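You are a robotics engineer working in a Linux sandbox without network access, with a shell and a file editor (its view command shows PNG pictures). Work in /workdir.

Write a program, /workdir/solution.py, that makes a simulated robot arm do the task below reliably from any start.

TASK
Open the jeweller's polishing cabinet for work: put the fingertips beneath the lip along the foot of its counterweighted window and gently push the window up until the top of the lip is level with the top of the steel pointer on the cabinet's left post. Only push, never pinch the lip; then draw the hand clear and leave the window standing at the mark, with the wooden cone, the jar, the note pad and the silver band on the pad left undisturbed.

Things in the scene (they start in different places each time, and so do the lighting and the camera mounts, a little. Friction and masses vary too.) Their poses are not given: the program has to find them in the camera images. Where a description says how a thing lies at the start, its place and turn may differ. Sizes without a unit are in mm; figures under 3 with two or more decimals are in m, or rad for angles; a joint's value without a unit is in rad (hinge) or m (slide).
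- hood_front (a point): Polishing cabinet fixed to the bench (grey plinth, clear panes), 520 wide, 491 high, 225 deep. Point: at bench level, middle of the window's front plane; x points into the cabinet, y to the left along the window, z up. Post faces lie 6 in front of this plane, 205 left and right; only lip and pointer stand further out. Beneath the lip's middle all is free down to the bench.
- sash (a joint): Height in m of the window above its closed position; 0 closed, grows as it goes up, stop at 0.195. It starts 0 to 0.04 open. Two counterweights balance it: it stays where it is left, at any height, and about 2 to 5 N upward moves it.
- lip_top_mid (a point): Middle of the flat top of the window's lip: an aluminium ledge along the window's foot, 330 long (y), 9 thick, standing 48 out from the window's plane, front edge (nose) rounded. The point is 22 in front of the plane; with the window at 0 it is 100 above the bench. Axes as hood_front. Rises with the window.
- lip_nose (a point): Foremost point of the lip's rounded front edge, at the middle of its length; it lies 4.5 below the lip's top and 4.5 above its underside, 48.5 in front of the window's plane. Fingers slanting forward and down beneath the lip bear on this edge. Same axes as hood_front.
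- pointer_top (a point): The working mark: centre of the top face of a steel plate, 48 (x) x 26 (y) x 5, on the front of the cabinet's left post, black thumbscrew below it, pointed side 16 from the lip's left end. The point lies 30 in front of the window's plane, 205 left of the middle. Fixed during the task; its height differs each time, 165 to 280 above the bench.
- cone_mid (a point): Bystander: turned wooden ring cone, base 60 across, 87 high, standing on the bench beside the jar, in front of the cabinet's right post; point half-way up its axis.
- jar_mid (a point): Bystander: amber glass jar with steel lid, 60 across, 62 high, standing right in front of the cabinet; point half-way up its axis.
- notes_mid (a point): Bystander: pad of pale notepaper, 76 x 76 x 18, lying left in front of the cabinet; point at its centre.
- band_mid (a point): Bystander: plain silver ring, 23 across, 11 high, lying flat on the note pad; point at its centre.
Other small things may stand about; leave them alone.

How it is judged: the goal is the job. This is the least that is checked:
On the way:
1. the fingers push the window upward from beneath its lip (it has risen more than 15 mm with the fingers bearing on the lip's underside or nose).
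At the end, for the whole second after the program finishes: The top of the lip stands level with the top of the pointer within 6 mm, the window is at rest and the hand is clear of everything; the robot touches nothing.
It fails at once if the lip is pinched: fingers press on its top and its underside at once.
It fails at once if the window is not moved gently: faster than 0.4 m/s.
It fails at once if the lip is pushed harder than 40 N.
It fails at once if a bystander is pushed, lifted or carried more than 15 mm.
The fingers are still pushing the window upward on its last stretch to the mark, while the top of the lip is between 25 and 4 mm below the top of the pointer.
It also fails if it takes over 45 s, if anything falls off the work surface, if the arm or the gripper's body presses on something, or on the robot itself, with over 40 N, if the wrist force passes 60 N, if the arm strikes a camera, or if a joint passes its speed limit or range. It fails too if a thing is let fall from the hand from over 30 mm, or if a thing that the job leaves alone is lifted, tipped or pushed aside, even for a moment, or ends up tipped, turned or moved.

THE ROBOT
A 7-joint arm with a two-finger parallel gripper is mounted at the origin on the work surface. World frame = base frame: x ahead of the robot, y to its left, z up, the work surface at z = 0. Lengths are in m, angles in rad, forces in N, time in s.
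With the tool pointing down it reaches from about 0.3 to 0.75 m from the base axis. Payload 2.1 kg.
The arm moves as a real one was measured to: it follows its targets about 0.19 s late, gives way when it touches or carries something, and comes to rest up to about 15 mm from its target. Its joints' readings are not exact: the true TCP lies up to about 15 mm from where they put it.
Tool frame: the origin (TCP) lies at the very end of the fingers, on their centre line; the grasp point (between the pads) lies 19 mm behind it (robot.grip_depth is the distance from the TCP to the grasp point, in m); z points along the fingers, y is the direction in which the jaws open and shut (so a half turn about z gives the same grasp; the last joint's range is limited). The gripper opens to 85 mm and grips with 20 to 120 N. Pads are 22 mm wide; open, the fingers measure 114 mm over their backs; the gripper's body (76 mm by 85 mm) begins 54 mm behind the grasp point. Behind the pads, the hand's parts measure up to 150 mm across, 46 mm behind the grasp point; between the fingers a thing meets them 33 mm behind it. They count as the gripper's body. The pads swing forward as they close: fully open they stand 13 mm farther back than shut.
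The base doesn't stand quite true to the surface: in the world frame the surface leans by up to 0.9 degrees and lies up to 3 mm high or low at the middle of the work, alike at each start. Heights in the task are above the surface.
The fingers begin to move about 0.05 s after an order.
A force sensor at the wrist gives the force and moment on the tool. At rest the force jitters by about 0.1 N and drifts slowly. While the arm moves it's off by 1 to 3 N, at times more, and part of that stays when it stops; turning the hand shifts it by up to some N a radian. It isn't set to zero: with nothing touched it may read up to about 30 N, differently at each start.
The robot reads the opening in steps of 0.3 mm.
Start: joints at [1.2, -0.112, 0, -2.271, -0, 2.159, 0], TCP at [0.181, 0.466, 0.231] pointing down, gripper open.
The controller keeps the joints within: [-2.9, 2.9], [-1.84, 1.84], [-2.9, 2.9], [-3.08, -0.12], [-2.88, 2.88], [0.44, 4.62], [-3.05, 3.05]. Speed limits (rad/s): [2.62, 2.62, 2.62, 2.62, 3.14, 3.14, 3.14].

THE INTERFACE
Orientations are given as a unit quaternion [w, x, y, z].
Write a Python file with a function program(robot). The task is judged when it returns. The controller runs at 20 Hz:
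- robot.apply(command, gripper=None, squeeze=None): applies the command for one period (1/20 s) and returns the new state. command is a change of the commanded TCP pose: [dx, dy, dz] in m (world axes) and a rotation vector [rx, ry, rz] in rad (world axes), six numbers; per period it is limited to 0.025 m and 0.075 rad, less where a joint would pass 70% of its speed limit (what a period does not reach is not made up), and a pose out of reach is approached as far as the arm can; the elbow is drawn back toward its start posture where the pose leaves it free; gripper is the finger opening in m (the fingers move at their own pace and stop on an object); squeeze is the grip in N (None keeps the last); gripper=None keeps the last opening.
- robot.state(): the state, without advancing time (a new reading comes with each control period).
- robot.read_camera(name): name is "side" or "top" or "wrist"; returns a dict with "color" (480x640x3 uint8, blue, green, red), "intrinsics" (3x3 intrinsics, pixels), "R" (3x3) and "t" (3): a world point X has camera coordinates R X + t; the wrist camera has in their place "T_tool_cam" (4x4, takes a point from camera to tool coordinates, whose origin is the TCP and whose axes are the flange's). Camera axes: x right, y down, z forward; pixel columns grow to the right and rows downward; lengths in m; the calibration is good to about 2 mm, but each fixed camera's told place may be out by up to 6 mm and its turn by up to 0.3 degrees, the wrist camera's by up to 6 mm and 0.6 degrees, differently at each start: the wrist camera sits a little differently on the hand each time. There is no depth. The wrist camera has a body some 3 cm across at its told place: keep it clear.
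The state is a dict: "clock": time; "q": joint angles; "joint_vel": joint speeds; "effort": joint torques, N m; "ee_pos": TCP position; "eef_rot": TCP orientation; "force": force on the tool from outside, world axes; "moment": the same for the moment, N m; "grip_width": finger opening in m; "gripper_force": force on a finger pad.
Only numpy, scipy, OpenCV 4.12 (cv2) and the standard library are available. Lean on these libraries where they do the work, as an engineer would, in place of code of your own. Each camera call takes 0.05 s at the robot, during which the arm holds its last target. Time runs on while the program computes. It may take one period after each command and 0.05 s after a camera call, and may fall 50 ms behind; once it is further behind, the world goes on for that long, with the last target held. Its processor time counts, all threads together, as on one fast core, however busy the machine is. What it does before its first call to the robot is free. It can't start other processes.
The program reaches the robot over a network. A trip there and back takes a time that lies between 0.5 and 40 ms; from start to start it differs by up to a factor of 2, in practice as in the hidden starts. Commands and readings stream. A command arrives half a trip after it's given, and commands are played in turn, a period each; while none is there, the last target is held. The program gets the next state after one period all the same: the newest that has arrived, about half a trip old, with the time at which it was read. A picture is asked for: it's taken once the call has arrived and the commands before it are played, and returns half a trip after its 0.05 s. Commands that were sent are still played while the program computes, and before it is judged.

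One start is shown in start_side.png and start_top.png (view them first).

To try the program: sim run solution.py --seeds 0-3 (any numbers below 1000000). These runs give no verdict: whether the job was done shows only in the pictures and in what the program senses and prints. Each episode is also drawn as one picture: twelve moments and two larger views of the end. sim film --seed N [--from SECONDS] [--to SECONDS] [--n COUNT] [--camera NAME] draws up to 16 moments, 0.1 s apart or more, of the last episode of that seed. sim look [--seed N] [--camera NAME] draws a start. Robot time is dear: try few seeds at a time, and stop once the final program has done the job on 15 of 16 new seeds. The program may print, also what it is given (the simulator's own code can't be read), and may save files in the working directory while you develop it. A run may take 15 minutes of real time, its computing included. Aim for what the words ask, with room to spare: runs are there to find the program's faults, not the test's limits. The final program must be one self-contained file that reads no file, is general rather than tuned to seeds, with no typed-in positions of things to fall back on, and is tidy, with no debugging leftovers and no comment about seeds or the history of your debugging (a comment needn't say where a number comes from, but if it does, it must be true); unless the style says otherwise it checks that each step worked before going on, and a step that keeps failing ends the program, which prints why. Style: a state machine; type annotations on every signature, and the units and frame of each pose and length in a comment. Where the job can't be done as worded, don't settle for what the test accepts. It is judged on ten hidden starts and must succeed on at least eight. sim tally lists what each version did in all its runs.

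View /workdir/start_side.png

View /workdir/start_top.png

```bash
cd /workdir; ls -la; sim --help; sim run --help; sim look --help; nproc; python3 -V
```

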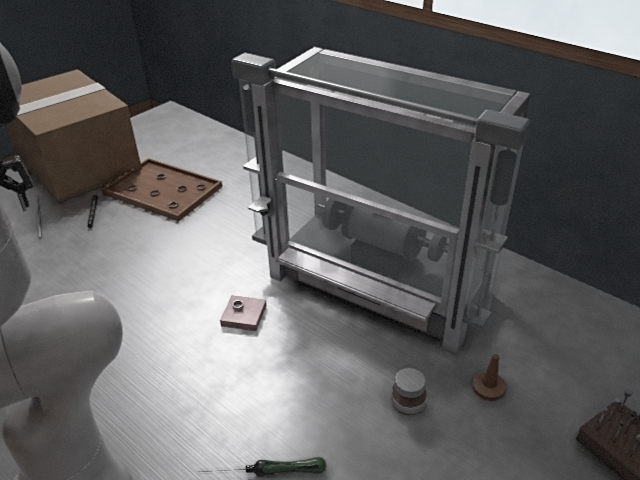

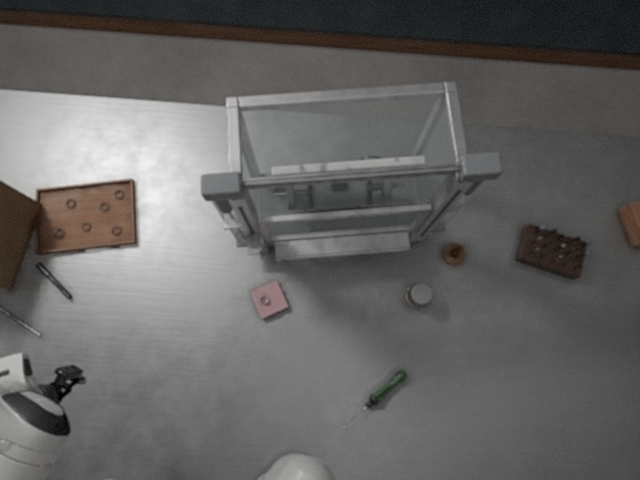

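```text
total 780
drwxr-xr-x  3 agent agent   4096 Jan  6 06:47 .
drwxr-xr-x 23 root  root    4096 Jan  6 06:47 ..
drwxr-xr-x  2 agent agent   4096 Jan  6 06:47 pics
-rw-r--r--  1 agent agent 402467 Jan  1  1970 start_side.png
-rw-r--r--  1 agent agent 377877 Jan  1  1970 start_top.png
usage: sim [-h] {run,look,film,tally} ...

positional arguments:
  {run,look,film,tally}

options:
  -h, --help            show this help message and exit
usage: sim run [-h] [--seeds SEEDS] [--film] program

positional arguments:
  program

options:
  -h, --help     show this help message and exit
  --seeds SEEDS
  --film
usage: sim look [-h] [--seed SEED] [--camera CAMERA]

options:
  -h, --help       show this help message and exit
  --seed SEED
  --camera CAMERA
4
Python 3.13.15
```

```bash
cd /workdir; for s in 1 2 3; do sim look --seed $s; done; sim look --seed 1 --camera wrist; ls pics; sim tally; python3 -c "import cv2,scipy,numpy;print(cv2.__version__,scipy.__version__,numpy.__version__)"; pip list 2>/dev/null
```

```text
picture: /workdir/pics/look_1.png
picture: /workdir/pics/look_2.png
picture: /workdir/pics/look_3.png
picture: /workdir/pics/look_4.png
look_1.png
look_2.png
look_3.png
look_4.png
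no runs yet
4.12.0 1.16.1 2.3.5
```

View /workdir/pics/look_1.png

View /workdir/pics/look_2.png

View /workdir/pics/look_3.png

View /workdir/pics/look_4.png

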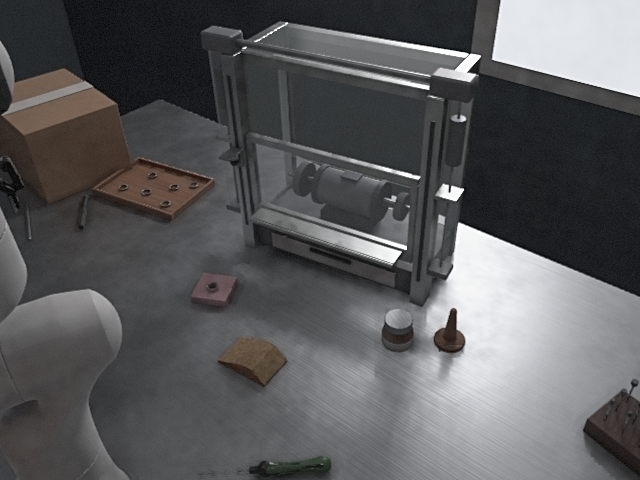

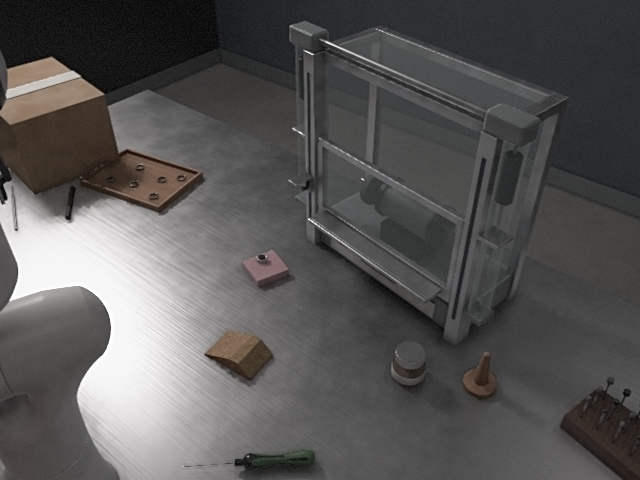

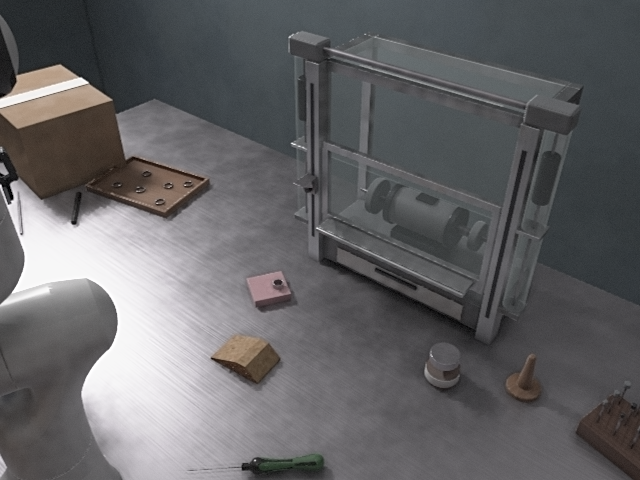

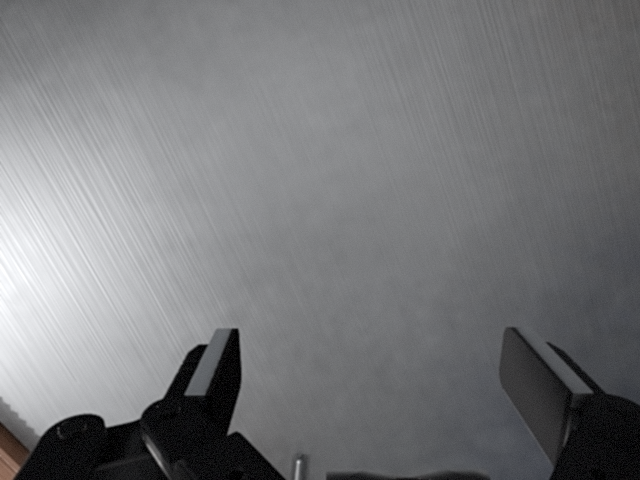

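```bash
cd /workdir; mkdir -p data; cat > grab.py <<'E'
import pickle, numpy as np, os, glob
def program(robot):
    d={n:robot.read_camera(n) for n in ("side","top","wrist")}
    d["state"]=robot.state()
    k=len(glob.glob("/workdir/data/g_*.pkl"))
    import time
    pickle.dump(d,open(f"/workdir/data/g_{time.time():.3f}_{os.getpid()}.pkl","wb"))
    np.set_printoptions(precision=4,suppress=True)
    for n in ("side","top","wrist"):
        print(n,{k:v for k,v in d[n].items() if k!="color"})
    print(d["state"], robot.grip_depth)
E
sim run grab.py --seeds 0-1; ls data pics
```

```text
seed 0: ran (1.46 s)
  peaks (forces smoothed over 0.04 s; joint_speed as a share of its limit): {'wrist_N': 0.04, 'joint_speed': 0.0}
  printed:
    side {'intrinsics': array([[618.053 ,   0.    , 327.0602],
           [  0.    , 618.053 , 240.2912],
           [  0.    ,   0.    ,   1.    ]]), 'R': array([[ 0.6489, -0.7609, -0.0033],
           [-0.4587, -0.3877, -0.7995],
           [ 0.6071,  0.5203, -0.6006]]), 't': array([-0.3924,  0.3801,  0.9258])}
    top {'intrinsics': array([[494.7361,   0.    , 318.1582],
           [  0.    , 494.7361, 242.8336],
           [  0.    ,   0.    ,   1.    ]]), 'R': array([[-0.0239, -0.9996, -0.0171],
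           [-0.973 ,  0.0272, -0.2293],
           [ 0.2296,  0.0112, -0.9732]]), 't': array([-0.0224,  0.5856,  1.1847])}
    wrist {'intrinsics': array([[442.3487,   0.    , 321.4684],
           [  0.    , 442.3487, 241.5483],
           [  0.    ,   0.    ,   1.    ]]), 'T_tool_cam': array([[-0.0009,  0.956 ,  0.2934, -0.0759],
           [-1.    , -0.0012,  0.0006,  0.0205],
           [ 0.0009, -0.2934,  0.956 , -0.1442],
           [ 0.    ,  0.    ,  0.    ,  1.    ]])}
    {'clock': 0.1583, 'q': array([ 1.2   , -0.1098,  0.    , -2.2709, -0.    ,  2.159 ,  0.    ]), 'joint_vel': array([ 0.0002,  0.0001,  0.0008,  0.0001, -0.0002, -0.0006,  0.0003]), 'effort': array([ -0.1068, -27.4821,  -0.2094,  22.858 ,   0.6499,   2.421 ,
             0.0194]), 'ee_pos': array([0.1811, 0.4658, 0.2303]), 'eef_rot': array([ 0.0006,  0.8253,  0.5646, -0.0009]), 'force': array([ 2.3542,  4.6543, -7.7604]), 'moment': array([ 0.1084, -0.1468, -0.0497]), 'gripper_force': 0.0, 'grip_width': 0.085312} 0.0187
seed 1: ran (1.46 s)
  peaks (forces smoothed over 0.04 s; joint_speed as a share of its limit): {'wrist_N': 0.04, 'joint_speed': 0.0}
  printed:
    side {'intrinsics': array([[618.053 ,   0.    , 327.0602],
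           [  0.    , 618.053 , 240.2912],
           [  0.    ,   0.    ,   1.    ]]), 'R': array([[ 0.6317, -0.7746, -0.0314],
           [-0.4888, -0.3666, -0.7917],
           [ 0.6017,  0.5154, -0.6101]]), 't': array([-0.3676,  0.3993,  0.9321])}
    top {'intrinsics': array([[494.7361,   0.    , 318.1582],
           [  0.    , 494.7361, 242.8336],
           [  0.    ,   0.    ,   1.    ]]), 'R': array([[-0.0382, -0.999 , -0.0248],
           [-0.9707,  0.043 , -0.2363],
           [ 0.2371,  0.0151, -0.9714]]), 't': array([0.0019, 0.5823, 1.2049])}
    wrist {'intrinsics': array([[442.3487,   0.    , 321.4684],
           [  0.    , 442.3487, 241.5483],
           [  0.    ,   0.    ,   1.    ]]), 'T_tool_cam': array([[-0.0009,  0.956 ,  0.2934, -0.0759],
           [-1.    , -0.0012,  0.0006,  0.0205],
           [ 0.0009, -0.2934,  0.956 , -0.1442],
           [ 0.    ,  0.    ,  0.    ,  1.    ]])}
    {'clock': 0.1583, 'q': array([ 1.2   , -0.1098,  0.    , -2.2709, -0.    ,  2.159 ,  0.    ]), 'joint_vel': array([-0.0011, -0.0009, -0.    , -0.0009,  0.0008, -0.001 , -0.0005]), 'effort': array([ -0.1091, -27.4479,  -0.2148,  22.871 ,   0.6525,   2.396 ,
             0.0025]), 'ee_pos': array([0.1811, 0.4658, 0.2304]), 'eef_rot': array([ 0.0006,  0.8253,  0.5646, -0.0009]), 'force': array([ 0.6547, -4.3471, -1.9944]), 'moment': array([-0.0511,  0.0257, -0.0441]), 'gripper_force': 0.0, 'grip_width': 0.085312} 0.0187
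2 run
data:
g_1799218078.601_1094.pkl
g_1799218079.263_1093.pkl

pics:
look_1.png
look_2.png
look_3.png
look_4.png
```

```bash
cd /workdir; cat > grab.py <<'E'
import pickle, time, os
def program(robot):
    d={n:robot.read_camera(n) for n in ("side","top")}
    d["state"]=robot.state()
    name=f"/workdir/data/g_{time.time():.3f}_{os.getpid()}.pkl"
    pickle.dump(d,open(name,"wb"))
    print(name)
E
mv data/g_1799218078.601_1094.pkl data/a.pkl; mv data/g_1799218079.263_1093.pkl data/b.pkl
python3 - <<'E'
import pickle,os
for n in "ab":
    d=pickle.load(open(f"data/{n}.pkl","rb")); os.rename(f"data/{n}.pkl", "data/s0.pkl" if d["side"]["t"][0]<-0.38 else "data/s1.pkl")
E
sim run grab.py --seeds 2-15 > log; grep -E "^seed|g_" log | awk '/^seed/{s=$2; sub(":","",s)} /g_/{print "mv",$1,"data/s" s ".pkl"}' | sh; ls data; tail -3 log
python3 - <<'E'
import pickle,cv2,numpy as np
for cam,(x0,x1,y0,y1) in (("top",(150,550,40,400)),("side",(190,620,0,420))):
    ims=[pickle.load(open(f"data/s{i}.pkl","rb"))[cam]["color"][y0:y1,x0:x1] for i in range(16)]
    cv2.imwrite(f"pics/m_{cam}.png",np.vstack([np.hstack(ims[i*4:i*4+4]) for i in range(4)]))
E
```

View /workdir/pics/m_top.png

View /workdir/pics/m_side.png

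```text
s0.pkl
s1.pkl
s10.pkl
s11.pkl
s12.pkl
s13.pkl
s14.pkl
s15.pkl
s2.pkl
s3.pkl
s4.pkl
s5.pkl
s6.pkl
s7.pkl
s8.pkl
s9.pkl
  printed:
    /workdir/data/g_1799218110.188_2308.pkl
14 run
```

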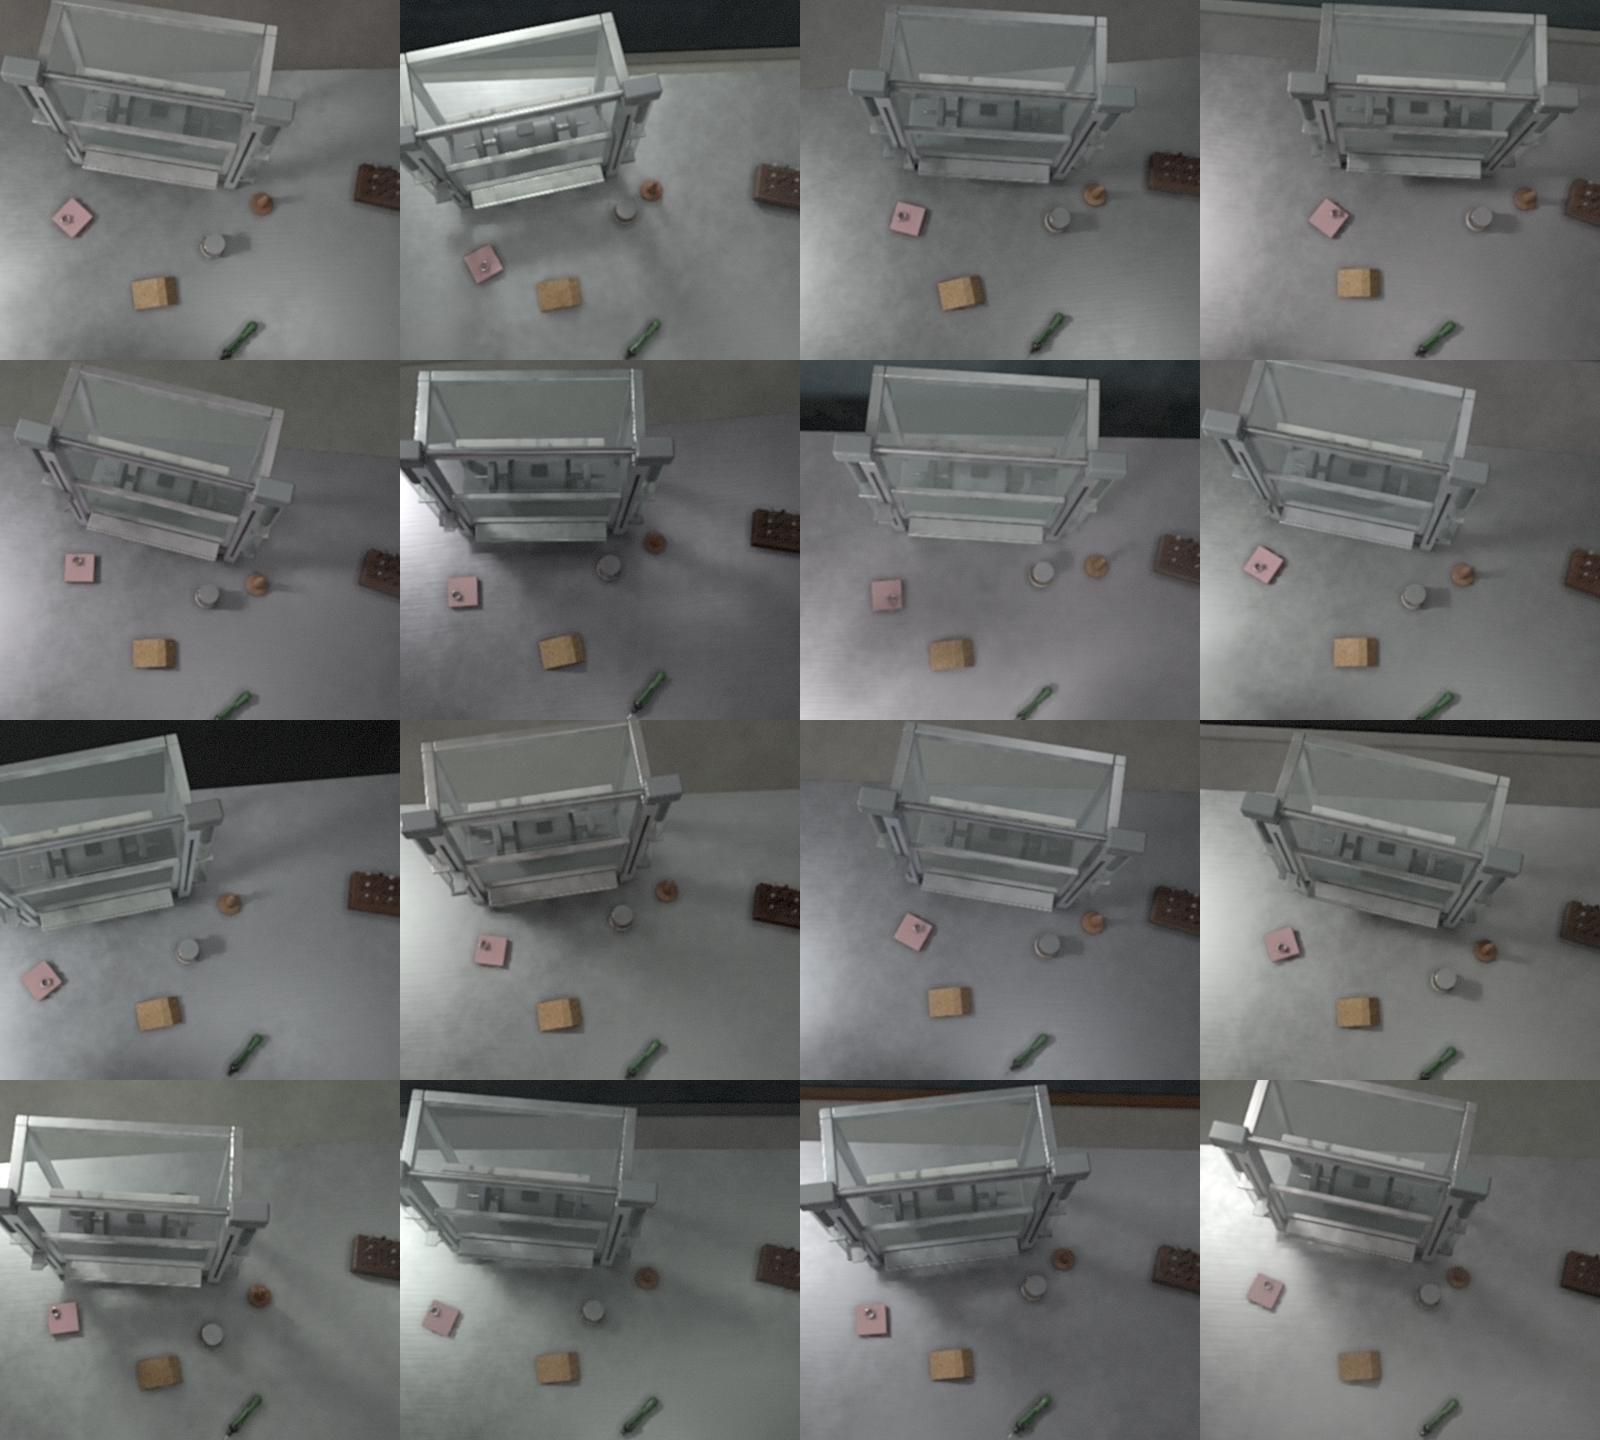

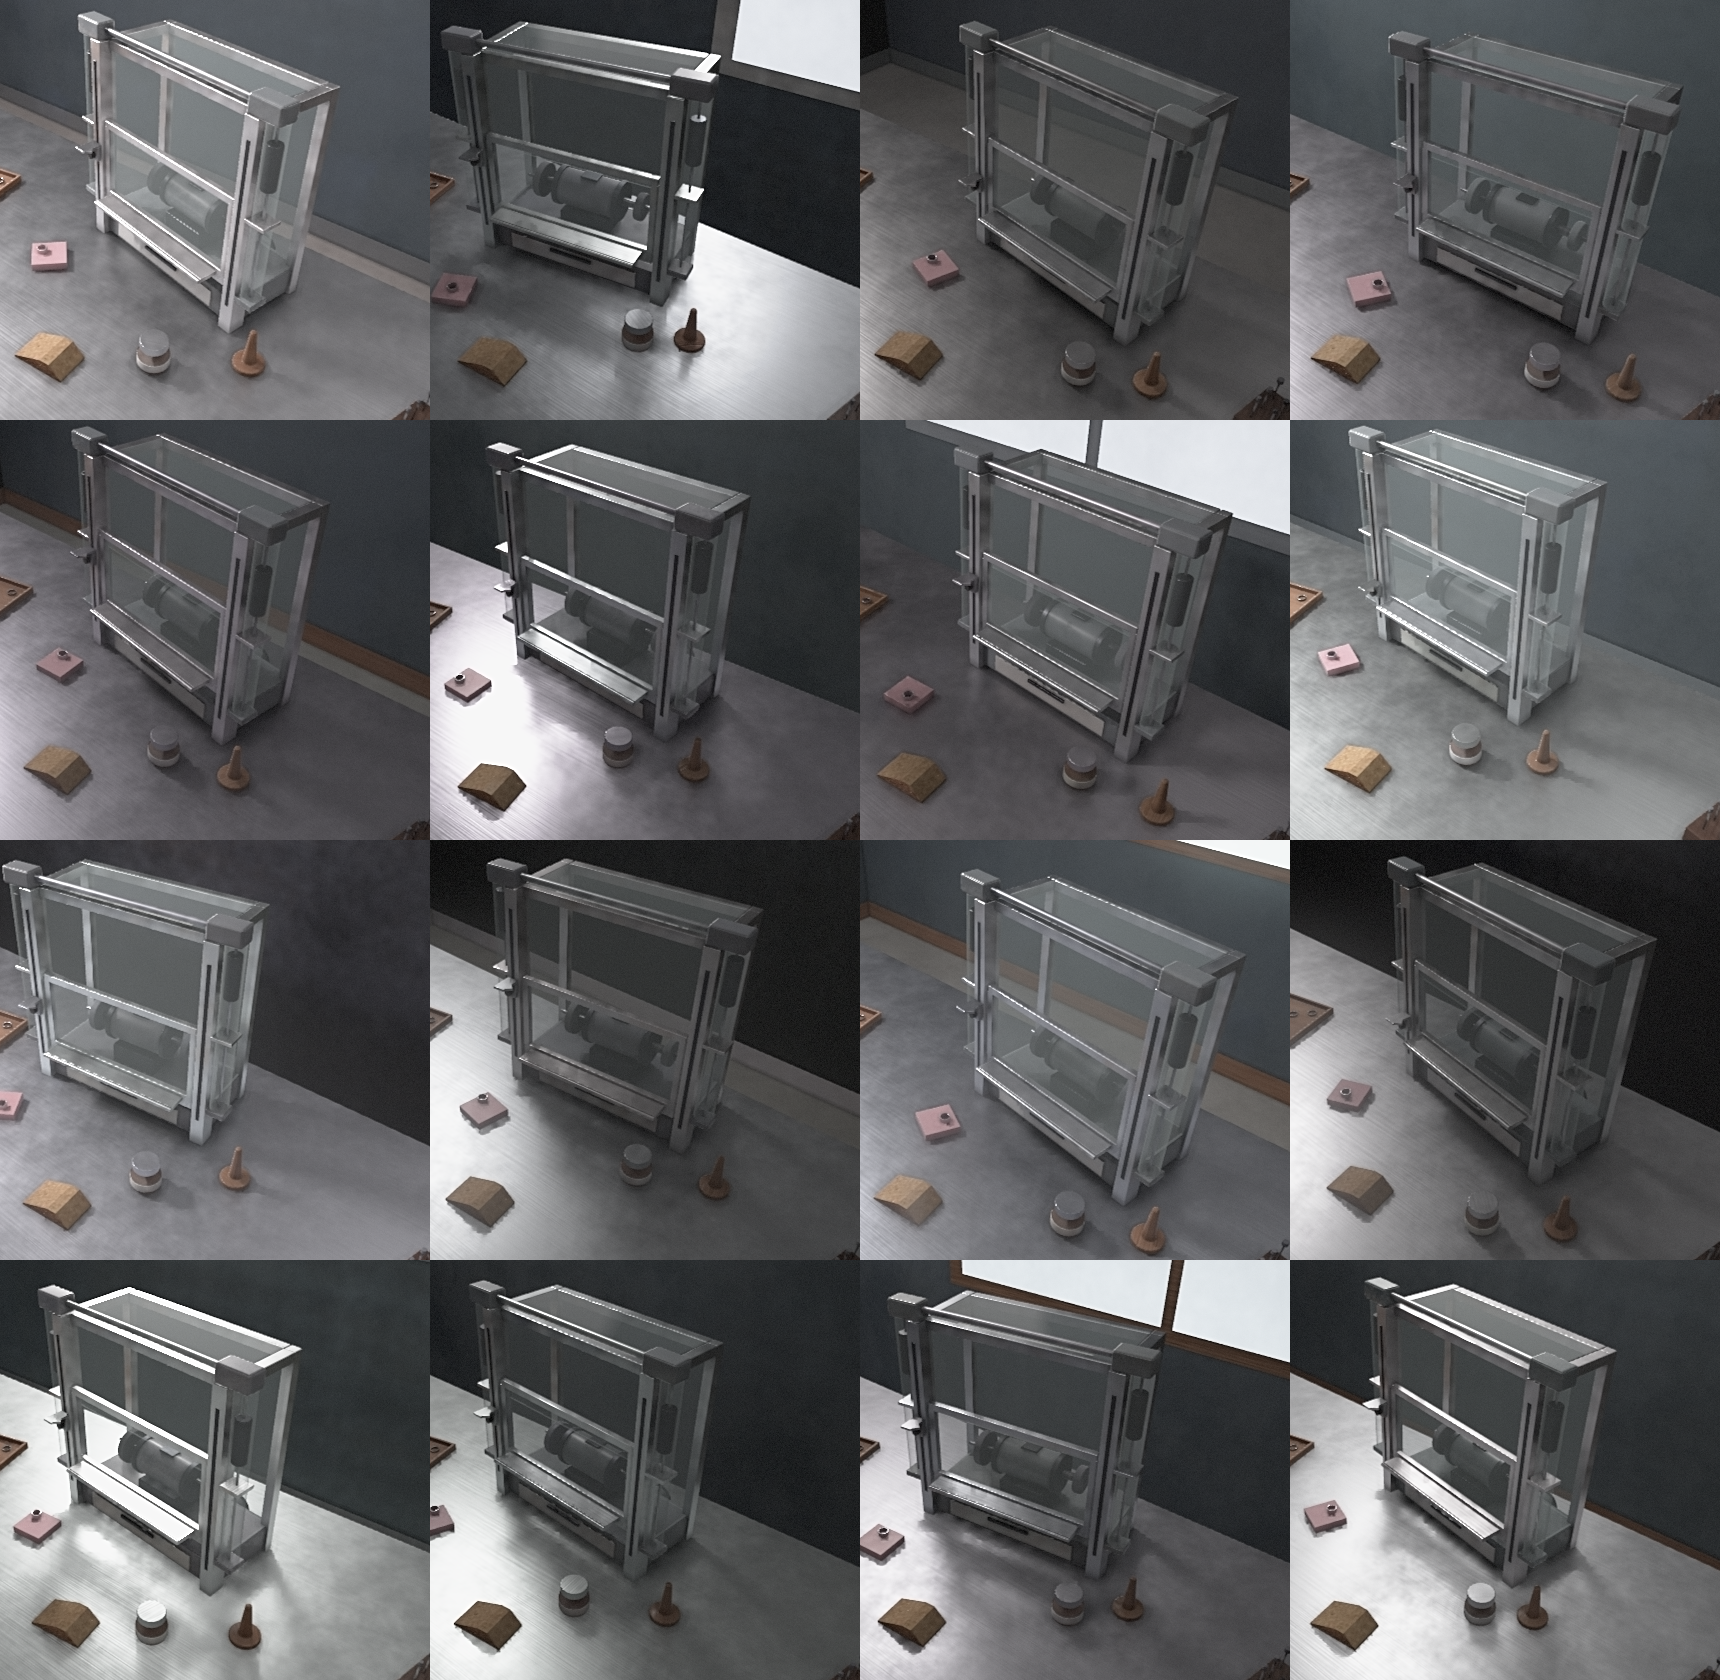

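```bash
cd /workdir; cat > u.py <<'E'
import pickle,cv2,numpy as np
np.set_printoptions(precision=4,suppress=True,linewidth=150)
def L(i): return pickle.load(open(f"data/s{i}.pkl","rb"))
def zoom(im,x0,x1,y0,y1,s,g=0.7):
    c=im[y0:y1,x0:x1].astype(np.float32)/255
    c=np.clip((c/np.percentile(c,99.5)),0,1)**g
    c=cv2.resize((c*255).astype(np.uint8),None,fx=s,fy=s,interpolation=cv2.INTER_CUBIC)
    for x in range((x0//20+1)*20,x1,20):
        X=int((x-x0+.5)*s); cv2.line(c,(X,0),(X,8),(0,255,255)); cv2.putText(c,str(x),(X-12,20),0,.4,(0,255,255))
    for y in range((y0//20+1)*20,y1,20):
        Y=int((y-y0+.5)*s); cv2.line(c,(0,Y),(8,Y),(0,255,255)); cv2.putText(c,str(y),(10,Y+4),0,.4,(0,255,255))
    return c
E
python3 - <<'E'
from u import *
d=L(3)
cv2.imwrite("pics/a.png",zoom(d["side"]["color"],270,600,20,360,4))
cv2.imwrite("pics/b.png",zoom(d["top"]["color"],220,550,30,250,4))
E
```

View /workdir/pics/a.png

View /workdir/pics/b.png

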